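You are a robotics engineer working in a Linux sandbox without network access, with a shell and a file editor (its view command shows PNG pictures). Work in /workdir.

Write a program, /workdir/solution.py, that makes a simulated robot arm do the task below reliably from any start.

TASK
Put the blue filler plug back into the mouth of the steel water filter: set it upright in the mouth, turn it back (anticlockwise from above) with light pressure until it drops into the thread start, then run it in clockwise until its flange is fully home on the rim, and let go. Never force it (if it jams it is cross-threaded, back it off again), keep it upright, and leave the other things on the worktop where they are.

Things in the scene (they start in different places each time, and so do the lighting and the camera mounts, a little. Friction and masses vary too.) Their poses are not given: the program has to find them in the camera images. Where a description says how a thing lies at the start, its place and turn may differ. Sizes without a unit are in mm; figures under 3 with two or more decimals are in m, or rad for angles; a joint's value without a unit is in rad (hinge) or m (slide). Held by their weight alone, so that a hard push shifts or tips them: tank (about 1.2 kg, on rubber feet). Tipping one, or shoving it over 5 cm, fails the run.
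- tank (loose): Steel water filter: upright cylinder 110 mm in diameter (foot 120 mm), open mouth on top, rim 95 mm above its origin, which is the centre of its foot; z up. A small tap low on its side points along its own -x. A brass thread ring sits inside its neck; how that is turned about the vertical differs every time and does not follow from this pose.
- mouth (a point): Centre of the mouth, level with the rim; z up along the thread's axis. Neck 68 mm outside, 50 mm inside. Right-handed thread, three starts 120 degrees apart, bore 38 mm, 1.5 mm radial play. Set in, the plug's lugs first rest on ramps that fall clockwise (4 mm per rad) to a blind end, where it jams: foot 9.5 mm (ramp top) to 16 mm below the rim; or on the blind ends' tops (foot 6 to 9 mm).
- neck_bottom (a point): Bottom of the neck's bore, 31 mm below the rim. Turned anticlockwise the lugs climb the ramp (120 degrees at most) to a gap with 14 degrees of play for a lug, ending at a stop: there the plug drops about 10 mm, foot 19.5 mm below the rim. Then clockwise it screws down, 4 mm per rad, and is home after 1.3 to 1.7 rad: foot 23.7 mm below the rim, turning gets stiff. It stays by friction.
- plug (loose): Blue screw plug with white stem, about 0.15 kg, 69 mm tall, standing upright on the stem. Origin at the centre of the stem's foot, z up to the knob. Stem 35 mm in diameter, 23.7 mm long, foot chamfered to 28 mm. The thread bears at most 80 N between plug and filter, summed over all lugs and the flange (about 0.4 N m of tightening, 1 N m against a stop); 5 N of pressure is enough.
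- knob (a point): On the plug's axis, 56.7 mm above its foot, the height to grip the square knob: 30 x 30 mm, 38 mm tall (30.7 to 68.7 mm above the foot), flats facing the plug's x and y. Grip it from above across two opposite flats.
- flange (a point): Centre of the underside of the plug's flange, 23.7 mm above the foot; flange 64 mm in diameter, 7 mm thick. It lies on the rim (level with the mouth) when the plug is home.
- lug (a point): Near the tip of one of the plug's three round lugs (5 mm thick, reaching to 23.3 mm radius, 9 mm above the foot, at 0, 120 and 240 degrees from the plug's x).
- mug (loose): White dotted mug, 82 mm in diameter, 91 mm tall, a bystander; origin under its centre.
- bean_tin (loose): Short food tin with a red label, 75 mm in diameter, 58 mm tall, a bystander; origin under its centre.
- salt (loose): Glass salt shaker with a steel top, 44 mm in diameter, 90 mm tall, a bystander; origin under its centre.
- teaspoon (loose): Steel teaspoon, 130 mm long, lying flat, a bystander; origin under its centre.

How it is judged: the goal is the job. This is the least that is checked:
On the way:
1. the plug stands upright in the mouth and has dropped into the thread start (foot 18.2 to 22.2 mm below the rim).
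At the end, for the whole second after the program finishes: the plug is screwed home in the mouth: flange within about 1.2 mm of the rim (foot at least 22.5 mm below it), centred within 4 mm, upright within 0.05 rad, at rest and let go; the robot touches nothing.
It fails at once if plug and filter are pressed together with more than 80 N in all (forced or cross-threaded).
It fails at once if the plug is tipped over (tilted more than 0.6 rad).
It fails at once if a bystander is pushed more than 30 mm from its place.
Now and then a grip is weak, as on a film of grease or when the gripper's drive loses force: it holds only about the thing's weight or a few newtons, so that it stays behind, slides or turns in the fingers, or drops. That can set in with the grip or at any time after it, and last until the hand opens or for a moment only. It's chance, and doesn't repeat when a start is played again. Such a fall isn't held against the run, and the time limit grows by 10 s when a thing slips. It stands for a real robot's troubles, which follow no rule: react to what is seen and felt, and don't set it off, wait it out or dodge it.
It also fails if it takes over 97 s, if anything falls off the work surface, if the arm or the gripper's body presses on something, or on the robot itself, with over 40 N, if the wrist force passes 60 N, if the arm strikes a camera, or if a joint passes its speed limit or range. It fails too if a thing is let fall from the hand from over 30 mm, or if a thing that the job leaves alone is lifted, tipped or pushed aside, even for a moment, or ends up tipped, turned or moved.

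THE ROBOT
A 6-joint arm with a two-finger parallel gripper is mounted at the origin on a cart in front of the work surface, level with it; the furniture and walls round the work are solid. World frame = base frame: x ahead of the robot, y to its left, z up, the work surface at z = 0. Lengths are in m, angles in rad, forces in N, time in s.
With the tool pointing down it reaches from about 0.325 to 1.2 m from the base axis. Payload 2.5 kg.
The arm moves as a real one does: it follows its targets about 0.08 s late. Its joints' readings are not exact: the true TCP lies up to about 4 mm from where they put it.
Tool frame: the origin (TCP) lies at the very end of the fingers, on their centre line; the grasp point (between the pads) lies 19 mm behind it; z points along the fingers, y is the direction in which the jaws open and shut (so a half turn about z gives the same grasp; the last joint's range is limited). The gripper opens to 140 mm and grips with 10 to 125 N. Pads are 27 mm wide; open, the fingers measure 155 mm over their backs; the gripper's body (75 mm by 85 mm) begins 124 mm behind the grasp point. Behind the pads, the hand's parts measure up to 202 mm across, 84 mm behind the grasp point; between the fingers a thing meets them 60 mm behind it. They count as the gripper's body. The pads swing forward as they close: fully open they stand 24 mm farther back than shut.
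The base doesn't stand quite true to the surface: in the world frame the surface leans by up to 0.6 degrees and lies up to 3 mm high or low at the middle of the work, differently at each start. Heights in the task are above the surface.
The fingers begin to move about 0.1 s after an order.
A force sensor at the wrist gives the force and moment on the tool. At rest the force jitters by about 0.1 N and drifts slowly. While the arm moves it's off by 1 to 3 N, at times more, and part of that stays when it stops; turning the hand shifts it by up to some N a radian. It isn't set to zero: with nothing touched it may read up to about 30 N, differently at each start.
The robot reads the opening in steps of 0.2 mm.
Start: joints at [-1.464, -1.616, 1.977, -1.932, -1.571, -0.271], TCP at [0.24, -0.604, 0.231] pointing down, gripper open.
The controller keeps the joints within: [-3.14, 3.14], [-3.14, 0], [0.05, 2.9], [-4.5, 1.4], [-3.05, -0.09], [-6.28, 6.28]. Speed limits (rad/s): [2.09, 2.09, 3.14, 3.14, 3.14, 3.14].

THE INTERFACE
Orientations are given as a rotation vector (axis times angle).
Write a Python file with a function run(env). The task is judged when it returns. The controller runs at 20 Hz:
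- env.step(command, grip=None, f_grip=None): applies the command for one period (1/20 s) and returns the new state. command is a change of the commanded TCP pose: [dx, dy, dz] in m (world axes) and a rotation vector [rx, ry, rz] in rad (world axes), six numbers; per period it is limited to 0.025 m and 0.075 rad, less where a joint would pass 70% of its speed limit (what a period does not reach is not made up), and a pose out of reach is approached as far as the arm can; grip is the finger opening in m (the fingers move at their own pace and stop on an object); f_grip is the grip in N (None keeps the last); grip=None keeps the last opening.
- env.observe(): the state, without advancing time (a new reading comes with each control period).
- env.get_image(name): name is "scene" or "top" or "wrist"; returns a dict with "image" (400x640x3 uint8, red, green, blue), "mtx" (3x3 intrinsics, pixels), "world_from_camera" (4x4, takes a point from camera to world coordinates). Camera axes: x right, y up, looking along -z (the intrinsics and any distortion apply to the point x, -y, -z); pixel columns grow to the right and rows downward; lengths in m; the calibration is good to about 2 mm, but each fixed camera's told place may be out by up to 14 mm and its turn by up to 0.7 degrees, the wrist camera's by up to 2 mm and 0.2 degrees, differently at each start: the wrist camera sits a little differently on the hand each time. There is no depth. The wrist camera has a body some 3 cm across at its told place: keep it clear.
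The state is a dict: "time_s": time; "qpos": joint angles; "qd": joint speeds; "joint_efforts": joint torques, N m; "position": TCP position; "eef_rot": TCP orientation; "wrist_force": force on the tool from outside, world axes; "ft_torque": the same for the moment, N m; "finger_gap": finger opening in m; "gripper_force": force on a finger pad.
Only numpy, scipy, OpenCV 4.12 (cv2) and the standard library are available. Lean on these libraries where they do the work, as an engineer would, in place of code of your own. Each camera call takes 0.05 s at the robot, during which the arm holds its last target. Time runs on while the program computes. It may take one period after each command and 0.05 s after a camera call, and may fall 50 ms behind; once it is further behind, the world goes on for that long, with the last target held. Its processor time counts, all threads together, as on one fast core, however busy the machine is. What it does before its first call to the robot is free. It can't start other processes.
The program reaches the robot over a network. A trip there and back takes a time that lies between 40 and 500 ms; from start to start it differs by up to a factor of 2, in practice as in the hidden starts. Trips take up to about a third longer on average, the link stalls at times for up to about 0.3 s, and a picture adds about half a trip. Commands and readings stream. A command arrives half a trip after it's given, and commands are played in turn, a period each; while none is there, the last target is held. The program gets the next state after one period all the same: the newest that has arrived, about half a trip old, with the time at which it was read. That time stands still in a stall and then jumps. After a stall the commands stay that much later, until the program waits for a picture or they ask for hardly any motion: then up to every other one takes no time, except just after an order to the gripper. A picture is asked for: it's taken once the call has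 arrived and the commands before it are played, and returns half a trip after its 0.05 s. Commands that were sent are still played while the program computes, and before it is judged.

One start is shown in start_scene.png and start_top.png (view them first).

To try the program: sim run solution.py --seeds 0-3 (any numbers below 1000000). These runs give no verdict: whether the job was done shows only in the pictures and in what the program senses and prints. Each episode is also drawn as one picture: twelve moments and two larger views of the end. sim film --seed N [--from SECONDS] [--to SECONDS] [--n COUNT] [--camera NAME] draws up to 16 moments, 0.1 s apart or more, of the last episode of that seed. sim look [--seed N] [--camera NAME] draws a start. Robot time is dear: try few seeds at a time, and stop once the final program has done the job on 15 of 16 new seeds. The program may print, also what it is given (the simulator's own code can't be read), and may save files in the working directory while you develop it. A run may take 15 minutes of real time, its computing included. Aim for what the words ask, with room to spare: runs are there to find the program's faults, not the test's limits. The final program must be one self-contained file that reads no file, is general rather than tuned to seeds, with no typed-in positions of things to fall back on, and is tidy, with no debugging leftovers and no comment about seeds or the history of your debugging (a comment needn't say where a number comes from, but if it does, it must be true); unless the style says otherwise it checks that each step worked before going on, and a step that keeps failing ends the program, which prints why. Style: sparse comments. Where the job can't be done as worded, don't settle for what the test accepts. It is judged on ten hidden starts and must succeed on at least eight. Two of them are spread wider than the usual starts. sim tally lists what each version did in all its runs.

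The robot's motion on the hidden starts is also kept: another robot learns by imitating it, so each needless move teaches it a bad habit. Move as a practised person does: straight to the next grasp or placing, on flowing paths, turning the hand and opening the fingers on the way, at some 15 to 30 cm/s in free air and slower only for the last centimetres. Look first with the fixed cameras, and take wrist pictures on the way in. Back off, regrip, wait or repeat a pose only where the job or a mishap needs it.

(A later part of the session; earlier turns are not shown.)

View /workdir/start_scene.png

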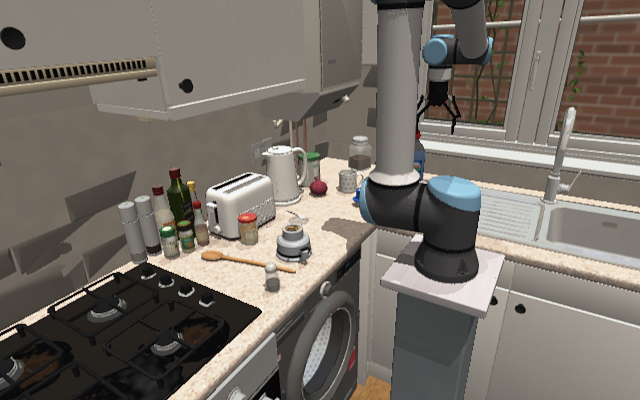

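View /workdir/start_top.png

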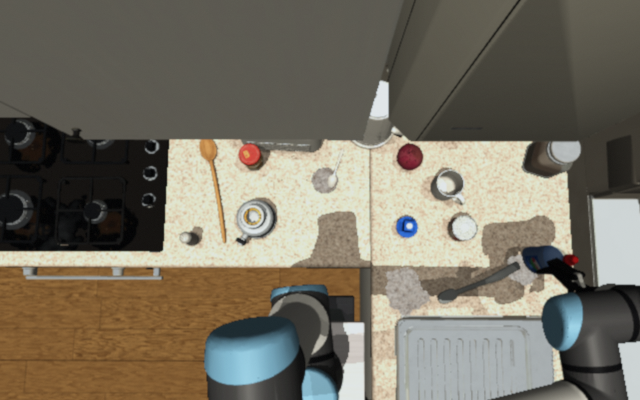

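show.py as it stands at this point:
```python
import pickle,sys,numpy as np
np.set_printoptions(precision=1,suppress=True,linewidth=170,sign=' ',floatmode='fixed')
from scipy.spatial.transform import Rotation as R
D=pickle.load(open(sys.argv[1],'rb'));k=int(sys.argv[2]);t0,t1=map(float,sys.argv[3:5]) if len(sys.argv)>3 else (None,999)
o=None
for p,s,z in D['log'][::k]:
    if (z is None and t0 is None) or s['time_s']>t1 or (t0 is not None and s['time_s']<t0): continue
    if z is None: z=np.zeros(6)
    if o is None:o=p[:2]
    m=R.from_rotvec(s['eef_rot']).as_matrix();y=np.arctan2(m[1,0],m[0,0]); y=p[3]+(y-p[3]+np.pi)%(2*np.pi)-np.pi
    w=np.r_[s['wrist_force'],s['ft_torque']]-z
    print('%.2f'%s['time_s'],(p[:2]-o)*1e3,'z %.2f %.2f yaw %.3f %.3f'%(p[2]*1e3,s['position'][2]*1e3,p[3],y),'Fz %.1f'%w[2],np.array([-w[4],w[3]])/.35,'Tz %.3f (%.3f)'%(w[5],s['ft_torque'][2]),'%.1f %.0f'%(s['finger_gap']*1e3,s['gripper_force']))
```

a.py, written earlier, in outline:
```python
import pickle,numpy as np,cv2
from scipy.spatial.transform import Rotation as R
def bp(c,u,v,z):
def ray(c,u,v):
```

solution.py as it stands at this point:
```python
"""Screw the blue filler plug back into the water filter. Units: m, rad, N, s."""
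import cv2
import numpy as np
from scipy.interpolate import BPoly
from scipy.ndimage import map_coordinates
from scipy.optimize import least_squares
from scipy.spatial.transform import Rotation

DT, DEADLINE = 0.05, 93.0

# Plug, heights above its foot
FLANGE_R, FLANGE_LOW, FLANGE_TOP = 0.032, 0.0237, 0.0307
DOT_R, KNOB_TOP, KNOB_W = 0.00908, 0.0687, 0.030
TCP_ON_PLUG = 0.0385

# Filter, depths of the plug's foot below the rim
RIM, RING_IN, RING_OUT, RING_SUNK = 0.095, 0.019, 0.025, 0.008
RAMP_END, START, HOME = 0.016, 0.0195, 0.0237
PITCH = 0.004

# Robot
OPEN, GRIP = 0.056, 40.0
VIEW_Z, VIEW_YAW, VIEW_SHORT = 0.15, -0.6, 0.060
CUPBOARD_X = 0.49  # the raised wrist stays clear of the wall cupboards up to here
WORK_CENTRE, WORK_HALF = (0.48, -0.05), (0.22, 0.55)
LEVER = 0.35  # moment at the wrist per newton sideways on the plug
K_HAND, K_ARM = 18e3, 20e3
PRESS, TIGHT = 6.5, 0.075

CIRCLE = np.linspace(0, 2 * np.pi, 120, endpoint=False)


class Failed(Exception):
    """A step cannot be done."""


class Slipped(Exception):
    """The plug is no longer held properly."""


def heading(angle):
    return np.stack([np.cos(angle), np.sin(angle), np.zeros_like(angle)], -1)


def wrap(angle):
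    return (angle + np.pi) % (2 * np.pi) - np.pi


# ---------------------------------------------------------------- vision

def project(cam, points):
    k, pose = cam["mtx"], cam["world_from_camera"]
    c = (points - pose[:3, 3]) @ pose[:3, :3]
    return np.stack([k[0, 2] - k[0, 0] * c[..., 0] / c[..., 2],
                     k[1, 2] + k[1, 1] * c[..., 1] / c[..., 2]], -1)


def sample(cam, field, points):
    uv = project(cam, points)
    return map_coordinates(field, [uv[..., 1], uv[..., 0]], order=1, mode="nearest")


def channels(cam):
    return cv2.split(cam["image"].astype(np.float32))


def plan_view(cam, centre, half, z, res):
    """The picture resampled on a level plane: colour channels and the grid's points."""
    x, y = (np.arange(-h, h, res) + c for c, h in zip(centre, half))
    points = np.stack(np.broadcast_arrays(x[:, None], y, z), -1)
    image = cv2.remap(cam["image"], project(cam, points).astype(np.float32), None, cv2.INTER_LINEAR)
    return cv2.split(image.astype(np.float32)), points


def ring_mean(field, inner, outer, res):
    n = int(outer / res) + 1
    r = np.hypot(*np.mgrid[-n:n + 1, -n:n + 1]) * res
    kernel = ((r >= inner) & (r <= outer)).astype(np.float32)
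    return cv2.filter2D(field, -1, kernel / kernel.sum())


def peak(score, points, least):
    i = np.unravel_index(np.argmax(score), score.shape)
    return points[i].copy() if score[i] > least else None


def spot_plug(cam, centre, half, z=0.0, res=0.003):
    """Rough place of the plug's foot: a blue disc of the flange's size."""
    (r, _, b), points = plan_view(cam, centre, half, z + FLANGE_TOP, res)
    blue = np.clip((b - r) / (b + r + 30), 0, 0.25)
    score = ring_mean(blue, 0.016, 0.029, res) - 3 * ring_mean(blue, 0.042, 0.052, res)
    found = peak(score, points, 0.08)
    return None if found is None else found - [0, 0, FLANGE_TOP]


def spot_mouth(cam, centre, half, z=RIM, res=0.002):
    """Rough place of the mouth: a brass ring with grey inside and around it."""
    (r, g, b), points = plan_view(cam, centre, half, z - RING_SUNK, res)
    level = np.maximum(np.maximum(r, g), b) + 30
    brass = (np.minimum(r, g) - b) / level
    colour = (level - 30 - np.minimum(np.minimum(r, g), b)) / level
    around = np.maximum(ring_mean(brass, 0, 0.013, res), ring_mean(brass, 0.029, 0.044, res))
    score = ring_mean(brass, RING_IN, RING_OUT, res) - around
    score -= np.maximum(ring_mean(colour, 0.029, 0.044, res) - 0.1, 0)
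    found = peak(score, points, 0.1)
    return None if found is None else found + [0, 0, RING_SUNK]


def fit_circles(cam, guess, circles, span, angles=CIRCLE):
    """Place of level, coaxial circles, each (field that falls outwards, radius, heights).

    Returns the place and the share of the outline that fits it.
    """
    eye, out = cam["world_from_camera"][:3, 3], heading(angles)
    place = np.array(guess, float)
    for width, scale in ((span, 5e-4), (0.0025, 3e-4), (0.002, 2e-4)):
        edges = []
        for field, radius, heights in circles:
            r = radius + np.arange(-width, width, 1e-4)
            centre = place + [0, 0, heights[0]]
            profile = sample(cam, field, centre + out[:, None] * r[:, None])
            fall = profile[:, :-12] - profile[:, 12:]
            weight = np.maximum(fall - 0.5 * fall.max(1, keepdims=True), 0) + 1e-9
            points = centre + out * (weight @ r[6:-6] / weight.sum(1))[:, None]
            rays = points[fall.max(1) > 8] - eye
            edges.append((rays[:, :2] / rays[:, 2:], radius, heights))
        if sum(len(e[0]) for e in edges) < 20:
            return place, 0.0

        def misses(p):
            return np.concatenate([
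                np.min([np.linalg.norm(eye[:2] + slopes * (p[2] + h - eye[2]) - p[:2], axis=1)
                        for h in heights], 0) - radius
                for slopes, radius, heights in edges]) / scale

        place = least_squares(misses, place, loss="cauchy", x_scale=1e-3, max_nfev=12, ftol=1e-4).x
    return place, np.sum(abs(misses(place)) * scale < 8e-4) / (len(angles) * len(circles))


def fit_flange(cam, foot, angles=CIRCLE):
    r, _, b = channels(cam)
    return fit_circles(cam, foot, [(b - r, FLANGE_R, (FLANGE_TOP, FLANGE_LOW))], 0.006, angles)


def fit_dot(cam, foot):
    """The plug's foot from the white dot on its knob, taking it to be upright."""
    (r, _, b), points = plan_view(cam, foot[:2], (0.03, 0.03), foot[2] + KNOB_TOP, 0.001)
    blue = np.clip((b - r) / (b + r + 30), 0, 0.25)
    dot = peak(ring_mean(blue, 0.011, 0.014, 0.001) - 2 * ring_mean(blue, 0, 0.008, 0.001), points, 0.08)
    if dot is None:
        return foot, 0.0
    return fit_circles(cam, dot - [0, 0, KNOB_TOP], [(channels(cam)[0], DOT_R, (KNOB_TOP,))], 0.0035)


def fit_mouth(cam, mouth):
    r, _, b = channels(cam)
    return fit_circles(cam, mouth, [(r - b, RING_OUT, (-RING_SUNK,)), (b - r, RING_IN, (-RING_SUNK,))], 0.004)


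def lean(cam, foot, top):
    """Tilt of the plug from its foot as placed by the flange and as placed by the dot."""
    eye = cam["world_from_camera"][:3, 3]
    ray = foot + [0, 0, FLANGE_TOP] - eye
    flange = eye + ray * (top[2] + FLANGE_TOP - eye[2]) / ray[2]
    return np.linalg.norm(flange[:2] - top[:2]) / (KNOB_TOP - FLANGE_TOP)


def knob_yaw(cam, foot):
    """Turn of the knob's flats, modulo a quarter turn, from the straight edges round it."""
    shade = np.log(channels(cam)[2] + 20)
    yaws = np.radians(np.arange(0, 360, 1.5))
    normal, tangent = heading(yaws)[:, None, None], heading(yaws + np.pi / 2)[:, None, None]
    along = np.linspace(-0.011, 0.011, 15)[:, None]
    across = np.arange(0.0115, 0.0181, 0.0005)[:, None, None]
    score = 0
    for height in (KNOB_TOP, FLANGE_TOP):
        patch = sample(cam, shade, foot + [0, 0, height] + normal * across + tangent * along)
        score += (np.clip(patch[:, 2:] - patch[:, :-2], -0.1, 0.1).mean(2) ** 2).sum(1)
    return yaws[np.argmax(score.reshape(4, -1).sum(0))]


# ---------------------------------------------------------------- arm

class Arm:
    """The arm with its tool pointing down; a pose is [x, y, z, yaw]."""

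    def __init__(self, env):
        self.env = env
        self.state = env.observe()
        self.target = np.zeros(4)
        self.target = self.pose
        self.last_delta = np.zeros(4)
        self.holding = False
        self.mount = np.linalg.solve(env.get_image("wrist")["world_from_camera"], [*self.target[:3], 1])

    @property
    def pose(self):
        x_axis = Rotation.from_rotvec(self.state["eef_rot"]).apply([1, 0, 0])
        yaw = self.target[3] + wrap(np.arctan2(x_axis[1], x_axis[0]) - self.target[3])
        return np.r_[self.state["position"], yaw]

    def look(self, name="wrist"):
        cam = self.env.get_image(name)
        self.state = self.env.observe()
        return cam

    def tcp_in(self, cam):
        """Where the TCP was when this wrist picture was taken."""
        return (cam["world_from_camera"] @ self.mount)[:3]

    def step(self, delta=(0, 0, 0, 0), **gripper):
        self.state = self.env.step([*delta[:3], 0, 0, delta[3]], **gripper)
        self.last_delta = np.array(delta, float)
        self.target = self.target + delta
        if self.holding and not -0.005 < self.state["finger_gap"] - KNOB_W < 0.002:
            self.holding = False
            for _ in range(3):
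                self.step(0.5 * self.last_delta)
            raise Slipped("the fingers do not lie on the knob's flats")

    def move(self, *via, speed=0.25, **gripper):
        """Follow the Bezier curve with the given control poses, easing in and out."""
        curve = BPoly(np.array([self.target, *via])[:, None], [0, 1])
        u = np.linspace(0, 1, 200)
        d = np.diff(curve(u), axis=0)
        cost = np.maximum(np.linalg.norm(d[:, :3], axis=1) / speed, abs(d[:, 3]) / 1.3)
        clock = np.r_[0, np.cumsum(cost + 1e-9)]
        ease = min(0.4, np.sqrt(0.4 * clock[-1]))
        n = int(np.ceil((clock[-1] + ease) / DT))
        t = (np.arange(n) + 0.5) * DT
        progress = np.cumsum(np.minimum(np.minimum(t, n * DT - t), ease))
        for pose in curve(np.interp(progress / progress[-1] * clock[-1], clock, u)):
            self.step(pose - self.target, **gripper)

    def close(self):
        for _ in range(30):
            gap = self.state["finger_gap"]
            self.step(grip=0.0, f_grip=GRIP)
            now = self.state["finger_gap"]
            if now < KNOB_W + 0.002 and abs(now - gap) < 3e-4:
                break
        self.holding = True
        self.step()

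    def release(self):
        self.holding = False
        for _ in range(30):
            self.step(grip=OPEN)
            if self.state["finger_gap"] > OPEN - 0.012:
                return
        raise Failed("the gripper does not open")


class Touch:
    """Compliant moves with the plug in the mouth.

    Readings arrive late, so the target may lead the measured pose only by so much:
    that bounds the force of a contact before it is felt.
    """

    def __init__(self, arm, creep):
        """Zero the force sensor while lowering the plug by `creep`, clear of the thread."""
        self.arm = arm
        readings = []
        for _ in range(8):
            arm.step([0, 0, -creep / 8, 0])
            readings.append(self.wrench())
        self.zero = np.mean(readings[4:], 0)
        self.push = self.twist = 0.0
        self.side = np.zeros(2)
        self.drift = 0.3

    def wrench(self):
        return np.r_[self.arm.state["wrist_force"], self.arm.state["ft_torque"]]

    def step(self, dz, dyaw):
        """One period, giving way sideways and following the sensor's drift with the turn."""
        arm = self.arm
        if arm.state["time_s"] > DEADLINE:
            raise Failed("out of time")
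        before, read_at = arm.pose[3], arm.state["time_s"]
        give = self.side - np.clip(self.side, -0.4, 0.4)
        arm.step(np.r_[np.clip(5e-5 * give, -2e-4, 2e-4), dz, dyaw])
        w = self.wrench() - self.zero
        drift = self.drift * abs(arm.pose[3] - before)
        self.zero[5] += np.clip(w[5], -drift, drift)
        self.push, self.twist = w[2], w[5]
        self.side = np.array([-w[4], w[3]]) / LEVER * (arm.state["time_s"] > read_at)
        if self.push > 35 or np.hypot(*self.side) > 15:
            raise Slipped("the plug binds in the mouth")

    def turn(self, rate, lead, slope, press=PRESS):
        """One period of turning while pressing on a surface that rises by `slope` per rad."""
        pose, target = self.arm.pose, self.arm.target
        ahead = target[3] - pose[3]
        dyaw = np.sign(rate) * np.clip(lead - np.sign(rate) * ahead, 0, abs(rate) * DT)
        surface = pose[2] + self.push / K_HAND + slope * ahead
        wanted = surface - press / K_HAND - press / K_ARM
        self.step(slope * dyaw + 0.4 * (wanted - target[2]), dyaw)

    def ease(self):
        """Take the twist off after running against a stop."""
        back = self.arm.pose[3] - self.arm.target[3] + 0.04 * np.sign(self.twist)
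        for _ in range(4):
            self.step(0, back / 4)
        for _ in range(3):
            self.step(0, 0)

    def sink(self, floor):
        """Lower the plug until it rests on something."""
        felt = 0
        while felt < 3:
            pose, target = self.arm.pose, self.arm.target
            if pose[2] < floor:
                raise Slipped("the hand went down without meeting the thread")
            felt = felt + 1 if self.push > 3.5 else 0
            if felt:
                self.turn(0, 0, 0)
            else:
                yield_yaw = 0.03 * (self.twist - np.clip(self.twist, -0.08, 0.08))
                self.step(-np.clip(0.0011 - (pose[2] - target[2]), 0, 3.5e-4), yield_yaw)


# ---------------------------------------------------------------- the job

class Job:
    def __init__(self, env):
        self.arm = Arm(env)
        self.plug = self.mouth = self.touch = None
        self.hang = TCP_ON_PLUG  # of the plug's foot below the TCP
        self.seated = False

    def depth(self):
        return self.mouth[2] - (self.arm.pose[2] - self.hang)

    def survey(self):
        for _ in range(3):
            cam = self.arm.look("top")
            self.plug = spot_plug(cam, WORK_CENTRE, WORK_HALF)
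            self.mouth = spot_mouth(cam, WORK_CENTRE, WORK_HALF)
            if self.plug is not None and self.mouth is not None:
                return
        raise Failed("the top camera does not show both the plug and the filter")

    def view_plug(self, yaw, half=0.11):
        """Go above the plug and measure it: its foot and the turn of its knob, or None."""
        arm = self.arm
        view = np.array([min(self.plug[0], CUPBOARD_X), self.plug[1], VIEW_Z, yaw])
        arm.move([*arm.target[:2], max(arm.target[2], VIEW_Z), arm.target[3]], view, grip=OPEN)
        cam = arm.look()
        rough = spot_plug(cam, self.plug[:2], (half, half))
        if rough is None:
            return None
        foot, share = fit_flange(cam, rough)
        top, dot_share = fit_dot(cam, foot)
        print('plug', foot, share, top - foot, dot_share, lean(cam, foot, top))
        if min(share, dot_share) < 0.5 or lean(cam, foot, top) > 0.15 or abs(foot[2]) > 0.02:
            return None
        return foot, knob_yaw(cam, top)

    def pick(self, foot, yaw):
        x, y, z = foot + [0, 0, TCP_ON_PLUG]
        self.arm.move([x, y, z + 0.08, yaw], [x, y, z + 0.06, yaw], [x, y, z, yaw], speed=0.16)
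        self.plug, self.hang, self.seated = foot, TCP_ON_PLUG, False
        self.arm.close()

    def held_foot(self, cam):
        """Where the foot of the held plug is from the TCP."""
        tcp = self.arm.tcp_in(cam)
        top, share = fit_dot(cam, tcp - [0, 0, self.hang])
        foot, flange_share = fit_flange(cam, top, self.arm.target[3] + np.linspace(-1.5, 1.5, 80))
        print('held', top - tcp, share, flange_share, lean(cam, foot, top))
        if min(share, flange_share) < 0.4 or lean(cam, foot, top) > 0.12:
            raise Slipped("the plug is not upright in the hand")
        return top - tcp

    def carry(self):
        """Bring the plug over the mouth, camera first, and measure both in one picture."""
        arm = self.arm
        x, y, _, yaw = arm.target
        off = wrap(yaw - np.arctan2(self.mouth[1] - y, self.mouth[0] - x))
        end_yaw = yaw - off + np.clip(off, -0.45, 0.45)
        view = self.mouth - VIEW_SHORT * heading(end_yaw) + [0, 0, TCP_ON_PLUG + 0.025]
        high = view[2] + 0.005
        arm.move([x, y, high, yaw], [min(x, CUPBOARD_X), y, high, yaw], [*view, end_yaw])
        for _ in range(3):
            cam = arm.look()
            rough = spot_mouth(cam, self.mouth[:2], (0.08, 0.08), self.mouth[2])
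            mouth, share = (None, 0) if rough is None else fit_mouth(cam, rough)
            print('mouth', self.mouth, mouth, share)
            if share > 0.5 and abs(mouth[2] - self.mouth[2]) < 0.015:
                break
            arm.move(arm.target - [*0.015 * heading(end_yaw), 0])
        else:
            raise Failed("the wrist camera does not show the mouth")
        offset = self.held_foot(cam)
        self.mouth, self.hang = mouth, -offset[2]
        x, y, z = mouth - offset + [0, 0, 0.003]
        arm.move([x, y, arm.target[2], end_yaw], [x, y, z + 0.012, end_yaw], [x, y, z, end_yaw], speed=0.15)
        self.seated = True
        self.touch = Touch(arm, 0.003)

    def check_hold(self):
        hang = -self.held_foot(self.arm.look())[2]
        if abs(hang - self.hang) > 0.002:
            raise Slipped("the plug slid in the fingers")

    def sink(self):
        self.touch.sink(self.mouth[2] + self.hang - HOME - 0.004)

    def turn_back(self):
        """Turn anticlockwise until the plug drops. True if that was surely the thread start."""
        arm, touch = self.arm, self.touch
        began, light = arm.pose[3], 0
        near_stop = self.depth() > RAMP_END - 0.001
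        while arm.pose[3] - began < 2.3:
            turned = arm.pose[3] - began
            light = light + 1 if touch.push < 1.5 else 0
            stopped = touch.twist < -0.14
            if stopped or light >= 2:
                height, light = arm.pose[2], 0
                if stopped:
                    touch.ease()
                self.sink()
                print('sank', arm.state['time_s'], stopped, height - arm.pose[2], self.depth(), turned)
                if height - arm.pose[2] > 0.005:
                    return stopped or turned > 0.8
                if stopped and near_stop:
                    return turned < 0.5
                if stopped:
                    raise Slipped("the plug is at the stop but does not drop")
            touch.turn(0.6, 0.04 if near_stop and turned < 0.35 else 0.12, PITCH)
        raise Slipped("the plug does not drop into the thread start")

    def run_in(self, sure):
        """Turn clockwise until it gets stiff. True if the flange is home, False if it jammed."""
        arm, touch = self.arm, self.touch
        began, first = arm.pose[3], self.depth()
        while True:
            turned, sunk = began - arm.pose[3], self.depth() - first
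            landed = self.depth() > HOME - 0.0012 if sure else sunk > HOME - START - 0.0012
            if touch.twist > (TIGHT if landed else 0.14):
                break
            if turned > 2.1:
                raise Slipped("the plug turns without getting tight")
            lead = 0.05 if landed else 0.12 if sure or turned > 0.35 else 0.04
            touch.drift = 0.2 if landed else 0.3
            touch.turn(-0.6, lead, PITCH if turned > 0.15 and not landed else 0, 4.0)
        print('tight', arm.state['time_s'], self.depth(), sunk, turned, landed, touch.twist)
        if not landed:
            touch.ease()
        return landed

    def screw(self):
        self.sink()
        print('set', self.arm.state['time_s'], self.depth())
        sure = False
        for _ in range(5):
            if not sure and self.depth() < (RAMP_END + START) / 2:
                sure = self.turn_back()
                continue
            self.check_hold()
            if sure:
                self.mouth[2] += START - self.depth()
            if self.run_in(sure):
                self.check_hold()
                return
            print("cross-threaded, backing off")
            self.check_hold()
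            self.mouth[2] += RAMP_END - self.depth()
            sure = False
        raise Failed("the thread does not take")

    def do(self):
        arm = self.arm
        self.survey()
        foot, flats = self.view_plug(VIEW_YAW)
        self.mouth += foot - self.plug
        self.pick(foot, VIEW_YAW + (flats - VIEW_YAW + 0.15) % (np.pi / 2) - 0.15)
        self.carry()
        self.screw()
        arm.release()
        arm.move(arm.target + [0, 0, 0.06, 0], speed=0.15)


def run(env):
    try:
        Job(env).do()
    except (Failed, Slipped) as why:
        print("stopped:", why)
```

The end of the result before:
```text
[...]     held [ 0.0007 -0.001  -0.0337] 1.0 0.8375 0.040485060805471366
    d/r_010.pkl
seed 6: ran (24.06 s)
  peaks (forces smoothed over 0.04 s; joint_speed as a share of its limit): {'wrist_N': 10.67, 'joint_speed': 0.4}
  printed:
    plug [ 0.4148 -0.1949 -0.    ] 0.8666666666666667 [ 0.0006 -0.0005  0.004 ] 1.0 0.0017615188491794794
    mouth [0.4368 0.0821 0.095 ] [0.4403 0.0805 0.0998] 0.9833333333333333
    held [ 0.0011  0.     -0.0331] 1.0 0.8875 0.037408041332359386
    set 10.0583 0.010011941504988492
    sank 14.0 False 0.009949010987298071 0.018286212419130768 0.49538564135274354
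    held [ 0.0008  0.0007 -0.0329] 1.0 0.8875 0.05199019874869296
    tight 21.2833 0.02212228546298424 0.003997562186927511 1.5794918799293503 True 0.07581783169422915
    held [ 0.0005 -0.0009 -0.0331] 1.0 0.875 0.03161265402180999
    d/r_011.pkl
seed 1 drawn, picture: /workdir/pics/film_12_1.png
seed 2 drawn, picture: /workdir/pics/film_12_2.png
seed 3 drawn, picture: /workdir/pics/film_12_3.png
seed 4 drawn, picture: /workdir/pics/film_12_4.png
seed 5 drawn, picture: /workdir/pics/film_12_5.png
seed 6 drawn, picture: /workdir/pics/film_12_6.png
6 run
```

```bash
cd /workdir; cat > t5.py <<'E'
import pickle,glob,numpy as np,solution as S
np.set_printoptions(precision=2,suppress=True,linewidth=150,sign=' ')
S.FLANGE_R=.0317
for f in sorted(glob.glob('d/r_*'))[1:]:
    D=pickle.load(open(f,'rb'));P=D['pics']
    c=P[1];ft,sh=S.fit_flange(c,S.spot_plug(c,c['pose'][:2],(.1,.1)));top,_=S.fit_dot(c,ft)
    print(f,ft*1e3,top*1e3,sh,'minforce',min(s['gripper_force'] for p,s,z in D['log'] if s['finger_gap']<.0295 and s['time_s']>P[1]['s']['time_s']+2.5))
    for c in P[2:]:
        top,_=S.fit_dot(c,c['pose'][:3]-[0,0,.035]); o=[]
        for a in (1.5,1.2):
            ft,sh=S.fit_flange(c,top,c['pose'][3]+np.linspace(-a,a,80))
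            eye=c['world_from_camera'][:3,3];ray=ft+[0,0,.0307]-eye;fl=eye+ray*(top[2]+.0307-eye[2])/ray[2]
            d=(fl-top)[:2];h=S.heading(c['pose'][3])[:2];o+=[d@h*1e3,(h[0]*d[1]-h[1]*d[0])*1e3,(ft-top)[2]*1e3]
        print('   ',np.array(o))
E
python3 t5.py; python3 show.py d/r_009.pkl 2 3 7
```

View /workdir/pics/film_12_4.png

```text
d/r_006.pkl [ 416.98 -301.45   -2.36] [ 416.46 -301.52   -1.38] 0.8166666666666667 minforce 39.145134687423706
    [-0.56 -0.07  4.54 -0.84 -0.09  6.15]
    [-0.72 -0.09  5.2  -0.78 -0.14  5.6 ]
    [ 0.   -0.04  2.13 -0.01 -0.02  2.11]
d/r_007.pkl [477.12 -85.11   0.72] [476.76 -84.69  -2.63] 0.8166666666666667 minforce 39.43184673786163
    [-1.48  0.12  6.58 -1.7   0.18  7.88]
    [-0.75 -0.07  2.44 -1.55  0.04  6.68]
    [-2.55  0.25  8.95 -3.49  0.21 14.21]
d/r_008.pkl [ 467.87 -220.87   -2.4 ] [ 467.57 -221.05   -1.25] 0.8416666666666667 minforce 39.819756746292114
    [-1.52  0.23  5.81 -1.8   0.3   7.43]
    [-1.01  0.07  2.97 -1.35 -0.02  4.66]
    [-1.47  0.31  5.87 -1.52  0.31  6.29]
d/r_009.pkl [478.3  -51.28   1.36] [478.14 -50.91  -0.42] 0.8 minforce 47.21333920955658
    [-2.1  -0.01  7.9  -3.25  0.12 14.2 ]
    [-1.87  0.11  7.25 -2.04  0.11  8.09]
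    [-2.11 -0.03  6.74 -2.22  0.01  7.35]
d/r_010.pkl [ 495.35 -333.9    -4.78] [ 495.23 -334.13   -3.69] 0.8916666666666667 minforce 39.624706506729126
    [-0.66  0.22  2.34 -1.34  0.2   6.1 ]
    [-0.72  0.07  2.78 -1.23  0.    5.46]
    [-1.54  0.24  6.87 -1.91  0.21  8.74]
d/r_011.pkl [ 415.37 -195.32    3.21] [ 415.49 -195.37    4.02] 0.8666666666666667 minforce 39.30206537246704
    [-1.41  0.17  2.81 -2.33  0.14  8.17]
    [-2.    0.25  6.47 -1.83  0.28  5.48]
    [-1.21  0.17  1.53 -1.86  0.2   5.11]
3.02 [ 0.0  0.0] z 151.66 157.13 yaw -0.612 -0.652 Fz -3.7 [-0.4 -0.0] Tz 0.015 (0.015) 56.1 0
3.12 [ 3.4  8.5] z 150.41 154.14 yaw -0.603 -0.630 Fz -1.6 [-0.3  0.2] Tz 0.020 (0.020) 56.1 0
3.22 [  4.6  11.4] z 150.00 151.94 yaw -0.600 -0.614 Fz -1.8 [-0.3  0.3] Tz 0.019 (0.019) 56.1 0
3.55 [  5.0  11.3] z 149.07 150.03 yaw -0.584 -0.600 Fz -2.4 [-0.4 -0.1] Tz 0.021 (0.021) 56.1 0
3.65 [  6.1  11.0] z 146.23 149.85 yaw -0.537 -0.597 Fz -2.7 [-0.5 -0.1] Tz 0.015 (0.015) 56.1 0
3.74 [  8.0  10.6] z 141.21 148.75 yaw -0.458 -0.577 Fz -1.9 [-0.5 -0.1] Tz 0.010 (0.010) 56.1 0
3.85 [ 10.7  10.1] z 133.30 145.33 yaw -0.347 -0.520 Fz -1.1 [-0.5 -0.1] Tz 0.006 (0.006) 56.1 0
3.95 [ 13.8   9.4] z 121.84 139.88 yaw -0.220 -0.436 Fz -3.8 [-0.3 -0.2] Tz 0.016 (0.016) 56.1 0
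3.97 [ 16.4   8.9] z 106.66 138.93 yaw -0.114 -0.423 Fz -3.0 [-0.6 -0.0] Tz 0.005 (0.005) 56.1 0
3.97 [ 17.7   8.6] z 91.15 138.93 yaw -0.059 -0.423 Fz -3.0 [-0.6 -0.0] Tz 0.005 (0.005) 56.1 0
4.25 [ 18.3   8.5] z 75.58 121.61 yaw -0.036 -0.221 Fz -2.6 [-0.3 -0.1] Tz -0.009 (-0.009) 56.1 0
4.35 [ 18.5   8.5] z 60.49 115.02 yaw -0.028 -0.163 Fz -2.3 [-0.3 -0.1] Tz -0.010 (-0.010) 56.1 0
4.45 [ 18.5   8.4] z 48.80 99.79 yaw -0.026 -0.087 Fz -2.4 [-0.3 -0.1] Tz -0.009 (-0.009) 56.1 0
4.55 [ 18.5   8.4] z 41.01 84.08 yaw -0.026 -0.048 Fz -3.9 [-0.3 -0.1] Tz -0.011 (-0.011) 56.1 0
4.65 [ 18.5   8.4] z 37.12 68.55 yaw -0.026 -0.032 Fz -2.8 [-0.3 -0.1] Tz -0.015 (-0.015) 56.1 0
4.75 [ 18.5   8.4] z 36.63 54.85 yaw -0.026 -0.027 Fz -2.2 [-0.4 -0.1] Tz -0.007 (-0.007) 56.1 0
4.85 [ 18.5   8.4] z 36.63 44.95 yaw -0.026 -0.026 Fz -1.6 [-0.4 -0.1] Tz -0.018 (-0.018) 56.1 0
4.94 [ 18.5   8.4] z 36.63 39.23 yaw -0.026 -0.026 Fz -3.0 [-0.4 -0.1] Tz -0.019 (-0.019) 56.1 0
5.05 [ 18.5   8.4] z 36.63 36.70 yaw -0.026 -0.026 Fz -3.0 [-0.3 -0.1] Tz -0.019 (-0.019) 56.1 0
5.15 [ 18.5   8.4] z 36.63 36.56 yaw -0.026 -0.026 Fz -2.3 [-0.3 -0.1] Tz -0.015 (-0.015) 42.0 0
5.26 [ 18.5   8.4] z 36.63 36.79 yaw -0.026 -0.026 Fz 0.1 [ 0.1 -0.4] Tz -0.010 (-0.010) 28.8 40
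5.35 [ 18.5   8.4] z 37.40 36.82 yaw -0.026 -0.026 Fz -0.7 [ 0.1 -0.3] Tz -0.008 (-0.008) 28.8 40
5.44 [ 18.5   8.4] z 43.49 36.80 yaw -0.026 -0.026 Fz -0.8 [ 0.2 -0.3] Tz -0.009 (-0.009) 28.8 40
5.55 [ 18.5   8.5] z 55.69 36.77 yaw -0.026 -0.026 Fz -2.8 [-0.3 -0.5] Tz -0.011 (-0.011) 29.3 28
5.65 [ 18.4   8.5] z 73.98 36.84 yaw -0.024 -0.026 Fz -3.6 [-0.3 -0.2] Tz -0.014 (-0.014) 29.7 10
5.75 [ 18.2   8.9] z 97.60 39.72 yaw -0.016 -0.026 Fz -3.5 [-0.3 -0.3] Tz -0.014 (-0.014) 29.7 9
5.85 [ 17.4  10.4] z 121.92 48.47 yaw 0.015 -0.026 Fz -5.3 [-0.3 -0.1] Tz -0.017 (-0.017) 28.4 47
5.95 [ 14.7  15.0] z 143.58 63.37 yaw 0.117 -0.025 Fz -5.7 [-0.3 -0.1] Tz -0.013 (-0.013) 28.4 47
6.05 [ 11.3  20.8] z 152.23 84.28 yaw 0.243 -0.021 Fz -5.4 [-0.3 -0.1] Tz -0.012 (-0.012) 28.4 47
6.15 [  7.9  26.6] z 155.83 108.52 yaw 0.370 -0.003 Fz -5.4 [-0.2 -0.2] Tz -0.018 (-0.018) 28.4 47
6.26 [  4.5  32.4] z 157.43 134.18 yaw 0.497 0.067 Fz -2.7 [-0.3 -0.3] Tz -0.028 (-0.028) 28.4 47
6.36 [  1.0  38.3] z 158.05 149.05 yaw 0.624 0.186 Fz -3.0 [-0.3 -0.1] Tz -0.017 (-0.017) 28.4 47
6.45 [-2.4 44.1] z 158.15 154.28 yaw 0.751 0.302 Fz -4.4 [-0.3 -0.0] Tz -0.030 (-0.030) 28.4 47
6.54 [-5.8 49.9] z 157.94 156.54 yaw 0.877 0.418 Fz -3.9 [-0.3 -0.0] Tz -0.027 (-0.027) 28.4 47
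6.65 [-9.2 55.7] z 157.57 157.73 yaw 1.004 0.555 Fz -3.5 [-0.3  0.0] Tz -0.025 (-0.025) 28.4 47
6.75 [-12.1  60.8] z 157.18 158.03 yaw 1.115 0.682 Fz -3.6 [-0.2  0.0] Tz -0.032 (-0.032) 28.4 47
6.85 [-14.3  64.5] z 156.88 157.97 yaw 1.194 0.809 Fz -4.2 [-0.3  0.0] Tz -0.035 (-0.035) 28.4 47
6.96 [-15.6  66.6] z 156.69 157.61 yaw 1.242 0.946 Fz -2.7 [-0.2  0.1] Tz -0.033 (-0.033) 28.4 47
```

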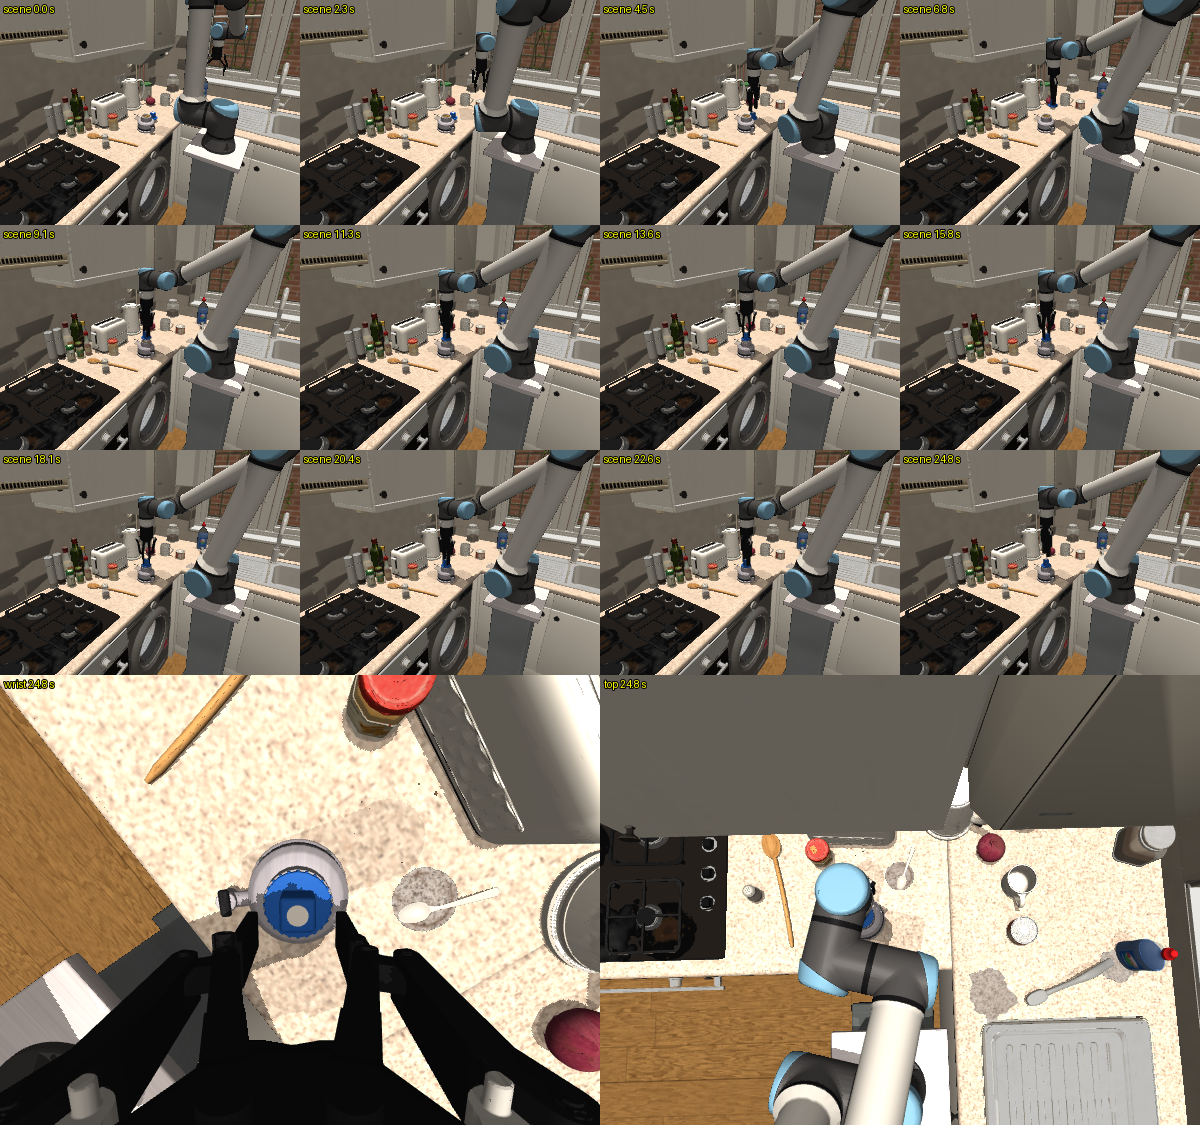

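```bash
cd /workdir; python3 - <<'E'
s=open('solution.py').read()
def rep(a,b):
    global s
    assert s.count(a)==1,a
    s=s.replace(a,b)
rep("0.032, 0.0237, 0.0307","0.0317, 0.0237, 0.0307")
rep("TCP_ON_PLUG = 0.0385","TCP_ON_PLUG, WEIGHT = 0.0378, 1.5")
rep('''# Filter, depths of the plug's foot below the rim
RIM, RING_IN, RING_OUT, RING_SUNK = 0.095, 0.019, 0.025, 0.008
RAMP_END, START, HOME = 0.016, 0.0195, 0.0237
''','''# Filter, as the wrist camera measures it
RIM, RING_IN, RING_OUT, RING_SUNK = 0.098, 0.019, 0.025, 0.010
# Thread, depths of the plug's foot below the rim
RAMP_END, START, HOME = 0.016, 0.0195, 0.0237
''')
rep("def fit_circles(cam, guess, circles, span, angles=CIRCLE):","def fit_circles(cam, guess, circles, span, angles=CIRCLE, keep_z=False):")
rep('''        def misses(p):
''','''        def misses(p):
            z = guess[2] if keep_z else p[2]
''')
rep("(p[2] + h - eye[2])","(z + h - eye[2])")
rep('''        place = least_squares(misses, place, loss="cauchy", x_scale=1e-3, max_nfev=12, ftol=1e-4).x
''','''        place[:free] = least_squares(misses, place[:free], loss="cauchy", x_scale=1e-3, max_nfev=12).x
''')
rep("    place = np.array(guess, float)\n","    place, free = np.array(guess, float), 2 if keep_z else 3\n")
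rep("def fit_flange(cam, foot, angles=CIRCLE):","def fit_flange(cam, foot, angles=CIRCLE, keep_z=False):")
rep("0.006, angles)","0.006, angles, keep_z)")
rep('''        self.drift = 0.3

''','''        self.drift = 0.3
        self.slack = 0

''')
rep('''        if self.push > 35 or''','''        self.slack = self.slack + 1 if arm.state["gripper_force"] < GRIP / 3 else 0
        if self.slack > 8:
            raise Slipped("the grip has gone slack")
        if self.push > 35 or''')
s=s[:s.index("class Job:")]+'''class Job:
    def __init__(self, env):
        self.arm = Arm(env)
        self.plug = self.mouth = self.touch = None
        self.hang = TCP_ON_PLUG  # of the plug's foot below the TCP
        self.in_mouth = False
        self.in_thread = False

    def depth(self):
        return self.mouth[2] - (self.arm.pose[2] - self.hang)

    def survey(self):
        for _ in range(3):
            cam = self.arm.look("top")
            self.plug = spot_plug(cam, WORK_CENTRE, WORK_HALF)
            self.mouth = spot_mouth(cam, WORK_CENTRE, WORK_HALF)
            if self.plug is not None and self.mouth is not None:
                return
        raise Failed("the top camera does not show both the plug and the filter")

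    def view_plug(self, yaw):
        """Measure the standing plug from above: its foot and the turn of its knob."""
        arm, place = self.arm, self.plug
        for _ in range(3):
            view = np.array([min(place[0], CUPBOARD_X), place[1], VIEW_Z, yaw])
            if arm.target[2] < VIEW_Z - 0.01:
                arm.move([*arm.target[:2], VIEW_Z, arm.target[3]], view, grip=OPEN)
            else:
                arm.move(view, grip=OPEN)
            cam = arm.look()
            rough = spot_plug(cam, place[:2], (0.14, 0.14))
            if rough is not None:
                foot, share = fit_flange(cam, rough)
                top, dot_share = fit_dot(cam, foot)
                print('plug', foot, share, top - foot, dot_share, lean(cam, foot, top))
                if min(share, dot_share) > 0.55 and lean(cam, foot, top) < 0.15 and abs(foot[2]) < 0.02:
                    return (foot + top) / 2, knob_yaw(cam, top)
                place = rough
            place = place - 0.03 * heading(yaw)
        raise Failed("the wrist camera shows no plug standing on the worktop")

    def pick(self, foot, yaw):
        self.plug, self.hang = foot, TCP_ON_PLUG
        x, y, z = foot + [0, 0, TCP_ON_PLUG]
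        self.arm.move([x, y, z + 0.08, yaw], [x, y, z + 0.06, yaw], [x, y, z, yaw], speed=0.16)
        self.arm.close()

    def plug_at_hand(self, cam, guess):
        """The foot of the plug that is between the fingers."""
        top, share = fit_dot(cam, guess)
        in_sight = self.arm.target[3] + np.linspace(-1.5, 1.5, 80)
        foot, flange_share = fit_flange(cam, top, in_sight, keep_z=True)
        print('held', top - self.arm.tcp_in(cam), share, flange_share, lean(cam, foot, top))
        if share < 0.4 or flange_share < 0.3 or lean(cam, foot, top) > 0.14:
            raise Slipped("the plug is not upright between the fingers")
        return top

    def held_foot(self, cam):
        """Where the foot of the held plug is from the TCP."""
        tcp = self.arm.tcp_in(cam)
        return self.plug_at_hand(cam, tcp - [0, 0, self.hang]) - tcp

    def view_mouth(self):
        arm = self.arm
        for _ in range(3):
            cam = arm.look()
            rough = spot_mouth(cam, self.mouth[:2], (0.08, 0.08), self.mouth[2])
            if rough is not None:
                mouth, share = fit_mouth(cam, rough)
                print('mouth', self.mouth, mouth, share)
                if share > 0.5 and abs(mouth[2] - self.mouth[2]) < 0.015:
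                    self.mouth = np.r_[mouth[:2], (mouth[2] + self.mouth[2]) / 2]
                    return cam
            arm.move(arm.target - np.r_[0.015 * heading(arm.target[3]), 0])
        raise Failed("the wrist camera does not show the mouth")

    def carry(self):
        """Bring the plug to the mouth, camera first, so that one picture shows both."""
        arm = self.arm
        x, y, _, yaw = arm.target
        off = wrap(yaw - np.arctan2(self.mouth[1] - y, self.mouth[0] - x))
        end_yaw = yaw - off + np.clip(off, -0.45, 0.45)
        view = self.mouth - VIEW_SHORT * heading(end_yaw) + [0, 0, TCP_ON_PLUG + 0.024]
        high = view[2] + 0.005
        arm.move([x, y, high, yaw], [min(x, CUPBOARD_X), y, high, yaw], [*view, end_yaw])

        offset = self.held_foot(self.view_mouth())
        self.hang = -offset[2]
        x, y, z = self.mouth - offset + [0, 0, 0.003]
        high = max(arm.target[2], z + 0.015)
        arm.move([*arm.target[:2], high, end_yaw], [x, y, high, end_yaw], [x, y, z, end_yaw], speed=0.15)
        self.touch = Touch(arm, creep=0.003)
        self.in_mouth = True

    def check_hold(self):
        if abs(self.held_foot(self.arm.look())[2] + self.hang) > 0.002:
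            raise Slipped("the plug slid in the fingers")

    def sink(self):
        self.touch.sink(self.mouth[2] + self.hang - HOME - 0.004)

    def turn_back(self):
        """Turn anticlockwise until the plug drops. True if that was surely the thread start.

        A drop after a short turn may be one from a blind end's top onto the next ramp.
        """
        arm, touch = self.arm, self.touch
        began, light = arm.pose[3], 0
        maybe_there = self.depth() > RAMP_END - 0.001
        while (turned := arm.pose[3] - began) < 2.3:
            light = light + 1 if touch.push < 1.5 else 0
            stopped = touch.twist < -0.14
            if stopped or light >= 2:
                height, light = arm.pose[2], 0
                if stopped:
                    touch.ease()
                self.sink()
                print('sank', arm.state['time_s'], stopped, height - arm.pose[2], self.depth(), turned)
                if height - arm.pose[2] > 0.005:
                    return stopped or turned > 0.7
                if stopped and maybe_there and turned < 0.5:
                    return True
                if stopped:
                    break
            touch.turn(0.6, 0.04 if maybe_there and turned < 0.35 else 0.12, PITCH)
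        raise Slipped("the plug does not drop into the thread start")

    def run_in(self, sure):
        """Turn clockwise until it gets stiff. True if the flange is home, False if it jammed."""
        arm, touch = self.arm, self.touch
        began = arm.pose[3]
        while (turned := began - arm.pose[3]) < 2.1:
            nearly_home = self.depth() > HOME - 0.001
            if touch.twist > (TIGHT if nearly_home else 0.14):
                print('tight', arm.state['time_s'], self.depth(), turned, touch.twist)
                if not nearly_home:
                    touch.ease()
                self.hang = -self.held_foot(arm.look())[2]
                print('depth', self.depth())
                return self.depth() > HOME - 0.0015
            lead = 0.055 if nearly_home else 0.12 if sure or turned > 0.35 else 0.04
            touch.drift = 0.2 if nearly_home else 0.3
            touch.turn(-0.6, lead, PITCH if turned > 0.15 and not nearly_home else 0, press=4.0)
        raise Slipped("the plug turns without getting tight")

    def screw(self):
        self.sink()
        print('set', self.arm.state['time_s'], self.depth())
        for _ in range(5):
            sure = self.in_thread
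            if not sure and self.depth() < (RAMP_END + START) / 2:
                sure = self.turn_back()
                if not sure and self.depth() < (RAMP_END + START) / 2:
                    continue
            if not self.in_thread:
                self.check_hold()
                self.mouth[2] += START - self.depth()
            self.in_thread, hang = True, self.hang
            if self.run_in(sure):
                return
            if sure or abs(self.hang - hang) > 0.002:
                raise Slipped("the plug is stiff before it is home")
            print("cross-threaded: backing off")
            self.mouth[2] += RAMP_END - self.depth()
            self.in_thread = False
        raise Failed("the thread does not take")

    def regrip(self):
        """Take a fresh hold of the plug where it sits in the mouth."""
        arm = self.arm
        cam = arm.look()
        foot = self.plug_at_hand(cam, self.mouth - [0, 0, RAMP_END])
        if np.linalg.norm((foot - self.mouth)[:2]) > 0.012:
            raise Failed("the plug is not in the mouth")
        yaw = arm.target[3] + wrap(4 * (knob_yaw(cam, foot) - arm.target[3])) / 4
        aside = np.linalg.norm(foot[:2] - arm.target[:2]) > 0.004
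        arm.move([*(foot if aside else arm.target)[:2], foot[2] + TCP_ON_PLUG, yaw], speed=0.08)
        self.touch = Touch(arm, creep=0.0)
        self.touch.zero[2] -= WEIGHT
        self.hang = TCP_ON_PLUG
        arm.close()
        self.hang = -self.held_foot(arm.look())[2]

    def let_go(self):
        """After a mishap, leave the plug standing in the mouth or on the worktop."""
        arm = self.arm
        self.in_mouth |= np.linalg.norm(arm.target[:2] - self.mouth[:2]) < 0.008
        if arm.holding and not self.in_mouth:
            x, y, z, yaw = arm.target
            back = [*self.plug[:2], z, yaw]
            arm.move(back, back, [*self.plug[:2], self.plug[2] + self.hang + 0.012, yaw], speed=0.15)
        self.plug = np.r_[arm.pose[:2], self.plug[2]]
        arm.release()

    def do(self):
        arm = self.arm
        self.survey()
        for attempt in range(6):
            try:
                if self.in_mouth:
                    self.regrip()
                elif attempt == 0:
                    foot, flats = self.view_plug(VIEW_YAW)
                    self.mouth += foot - self.plug  # the top camera errs alike at both
                    self.pick(foot, VIEW_YAW - 0.15 + (flats - VIEW_YAW + 0.15) % (np.pi / 2))
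                else:
                    yaw = arm.target[3]
                    foot, flats = self.view_plug(yaw)
                    self.pick(foot, yaw + wrap(4 * (flats - yaw)) / 4)
                if not self.in_mouth:
                    self.carry()
                self.screw()
            except Slipped as why:
                print("trying again:", why, arm.state["time_s"])
                self.let_go()
            else:
                arm.release()
                arm.move(arm.target + [0, 0, 0.06, 0], speed=0.15)
                print("the plug is home")
                return
        raise Failed("the plug slipped or stuck six times")


def run(env):
    try:
        Job(env).do()
    except (Failed, Slipped) as why:
        print("stopped:", why)
'''
open('solution.py','w').write(s)
E
cat solution.py hook.py > dbg.py; sim run dbg.py --seeds 7-14
```

```text
seed 7: ran (21.77 s)
  peaks (forces smoothed over 0.04 s; joint_speed as a share of its limit): {'wrist_N': 9.56, 'joint_speed': 0.4}
  printed:
    plug [ 0.473  -0.3296 -0.0008] 0.8833333333333333 [ 0.0001 -0.0005  0.0023] 1.0 0.00976701790009979
    mouth [0.418  0.0342 0.0984] [0.4221 0.0342 0.0983] 0.9708333333333333
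    held [-0.0003 -0.0005 -0.037 ] 1.0 0.8125 0.006078499841047042
    set 10.125 0.013550475797596356
    sank 14.9833 False 0.009964992182527665 0.018745120730471326 1.295470214847039
    held [ 0.0004 -0.0004 -0.0371] 1.0 0.825 0.00566814680643217
    tight 19.1333 0.02350064488824581 1.61432498480769 0.08589930420764963
    held [-0.0005 -0.0004 -0.037 ] 1.0 0.8125 0.007276423344792795
    depth 0.02352014539579464
    the plug is home
    d/r_012.pkl
seed 8: ran (21.85 s)
  peaks (forces smoothed over 0.04 s; joint_speed as a share of its limit): {'wrist_N': 11.73, 'joint_speed': 0.28}
  printed:
    plug [ 0.378  -0.2961  0.0005] 0.8666666666666667 [0.     0.0001 0.0009] 1.0 0.007659712864428447
    mouth [0.473  0.0719 0.099 ] [0.4719 0.0701 0.0977] 0.9541666666666667
    held [-0.      0.0003 -0.0364] 1.0 0.7875 0.016073369835044767
    set 10.3417 0.014222061612126413
    sank 14.8833 False 0.010096715067732409 0.02087305585924365 0.9103034273953521
    held [-0.0003  0.0001 -0.0367] 1.0 0.825 0.01583142872807192
    tight 19.15 0.023531722219607976 1.5605520278188019 0.08104475810610876
    held [ 0.0003  0.0003 -0.0361] 1.0 0.85 0.01685594490698803
    depth 0.023318310749314772
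    the plug is home
    d/r_015.pkl
seed 9: ran (19.77 s)
  peaks (forces smoothed over 0.04 s; joint_speed as a share of its limit): {'wrist_N': 10.27, 'joint_speed': 0.41}
  printed:
    plug [ 0.4706 -0.0791 -0.0011] 0.8583333333333333 [-0.0002  0.0005 -0.0014] 1.0 0.008245627817731534
    mouth [0.4955 0.1321 0.0962] [0.4964 0.1317 0.0962] 0.9666666666666667
    held [ 0.0012 -0.0004 -0.0359] 1.0 0.8875 0.020459851713966803
    set 11.8583 0.021305137560301057
    held [ 0.0012 -0.0004 -0.036 ] 1.0 0.9125 0.02073036904471403
    tight 17.075 0.023489081982473695 1.520725448767342 0.07998637026639518
    held [-0.0004 -0.0012 -0.0362] 1.0 0.9375 0.01919673688137092
    depth 0.02371837410218841
    the plug is home
    d/r_013.pkl
seed 10: ran (24.75 s)
  peaks (forces smoothed over 0.04 s; joint_speed as a share of its limit): {'wrist_N': 10.72, 'joint_speed': 0.41}
  printed:
    plug [ 0.3724 -0.2564 -0.    ] 0.9083333333333333 [ 0.0002 -0.0001  0.0012] 1.0 0.0017383887728812273
    mouth [0.4875 0.0216 0.0986] [0.4858 0.0212 0.0966] 0.9666666666666667
    held [-0.0015 -0.0001 -0.036 ] 1.0 0.85 0.014937038466206531
    set 9.4917 0.006736928087020963
    sank 11.9417 False 0.007886220681932121 0.014250974103567807 0.14570606821196486
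    sank 17.5917 False 0.010014748898397069 0.019050799602782845 1.3836829235742747
    held [ 0.0004 -0.0016 -0.0363] 1.0 0.8125 0.017236304886677246
    tight 22.0083 0.0235256746390219 1.6139722110369947 0.09827741374206278
    held [-0.0016 -0.0003 -0.0361] 1.0 0.8875 0.008888896401171223
    depth 0.023702471181946017
    the plug is home
    d/r_014.pkl
seed 11: ran (28.92 s)
  peaks (forces smoothed over 0.04 s; joint_speed as a share of its limit): {'wrist_N': 10.93, 'joint_speed': 0.38}
  printed:
    plug [ 0.4677 -0.3132 -0.0026] 0.8666666666666667 [-0.      0.      0.0032] 1.0 0.01527390122039667
    trying again: the fingers do not lie on the knob's flats 5.225
    plug [ 0.4646 -0.3156 -0.0038] 0.8583333333333333 [0.0006 0.0008 0.0052] 1.0 0.014092456432839273
    mouth [0.4716 0.0238 0.097 ] [0.4736 0.0222 0.0921] 0.9791666666666666
    held [ 0.0007 -0.001  -0.0369] 1.0 0.8125 0.004355548236612996
    set 15.0833 0.015550906914013687
    sank 22.6333 False 0.010118403479104796 0.020342429511924498 1.4701757431893825
    held [ 0.0011  0.0006 -0.0375] 1.0 0.825 0.01465093466392365
    tight 26.1667 0.02325302998039208 1.4504775019458649 0.07563387778939978
    held [ 0.0008 -0.0008 -0.0368] 1.0 0.85 0.00968800736723949
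    depth 0.023176841305599882
    the plug is home
    d/r_019.pkl
seed 12: ran (26.19 s)
  peaks (forces smoothed over 0.04 s; joint_speed as a share of its limit): {'wrist_N': 10.55, 'joint_speed': 0.4}
  printed:
    plug [ 0.4747 -0.1083  0.0023] 0.875 [-0.0009  0.0004 -0.0009] 1.0 0.0206541321665315
    mouth [0.4192 0.1209 0.0999] [0.4175 0.1207 0.0979] 0.9416666666666667
    held [-0.0001 -0.001  -0.0361] 1.0 0.7875 0.008006109157564816
    set 10.45 0.009151026281768726
    sank 12.7917 False 0.007852250433281652 0.016098454974159085 0.2739124949590104
    sank 19.3917 False 0.010072342146553781 0.0209007063002037 1.4000950648073636
    held [ 0.001   0.0002 -0.0363] 1.0 0.7875 0.012014964981011391
    tight 23.4667 0.02345823885112243 1.5712900310735176 0.07556372744916662
    held [ 0.0002 -0.001  -0.0361] 1.0 0.7625 0.0120771170410711
    depth 0.02348273559619464
    the plug is home
    d/r_017.pkl
seed 13: ran (23.72 s)
  peaks (forces smoothed over 0.04 s; joint_speed as a share of its limit): {'wrist_N': 10.19, 'joint_speed': 0.41}
  printed:
    plug [ 0.49   -0.1314  0.0002] 0.8166666666666667 [-0.0002  0.0002 -0.0004] 1.0 0.004877373531891699
    mouth [0.4769 0.0417 0.098 ] [0.4787 0.0401 0.0963] 0.9625
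    held [ 0.0015 -0.0002 -0.0364] 1.0 0.8125 0.0028804432003339438
    set 10.4583 0.010659705296245492
    sank 14.3083 False 0.00998784740172845 0.019480492862319523 0.4305571152651164
    held [ 0.0013  0.0007 -0.0362] 1.0 0.85 0.001244701301641969
    tight 20.7167 0.02360483348155855 1.67146242802019 0.09288460057666192
    held [ 0.0005 -0.0015 -0.0363] 1.0 0.7875 0.001702349433317418
    depth 0.02355042240430419
    the plug is home
    d/r_018.pkl
seed 14: ran (22.32 s)
  peaks (forces smoothed over 0.04 s; joint_speed as a share of its limit): {'wrist_N': 11.17, 'joint_speed': 0.41}
  printed:
    plug [ 0.5162 -0.0601  0.0009] 0.8166666666666667 [-0.001   0.0007 -0.0041] 1.0 0.018393966686820654
    mouth [0.4068 0.1142 0.0969] [0.4115 0.1107 0.0949] 0.9666666666666667
    held [ 0.0009 -0.0015 -0.0353] 1.0 0.8375 0.00675480938460716
    set 10.6333 0.010593995999582648
    sank 13.4333 False 0.010070204162257387 0.01997533323618872 0.2747978053129485
    held [ 0.0014 -0.0011 -0.0355] 1.0 0.85 0.004679533831490847
    tight 19.425 0.023452466036818692 1.5911857991203593 0.08008479062908128
    held [-0.0014 -0.0014 -0.0359] 1.0 0.825 0.0113775230625693
    depth 0.02408820198793067
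    the plug is home
    d/r_016.pkl
seed 7 drawn, picture: /workdir/pics/film_20_7.png
seed 8 drawn, picture: /workdir/pics/film_20_8.png
seed 9 drawn, picture: /workdir/pics/film_20_9.png
seed 10 drawn, picture: /workdir/pics/film_20_10.png
seed 11 drawn, picture: /workdir/pics/film_20_11.png
seed 12 drawn, picture: /workdir/pics/film_20_12.png
seed 13 drawn, picture: /workdir/pics/film_20_13.png
seed 14 drawn, picture: /workdir/pics/film_20_14.png
8 run
```

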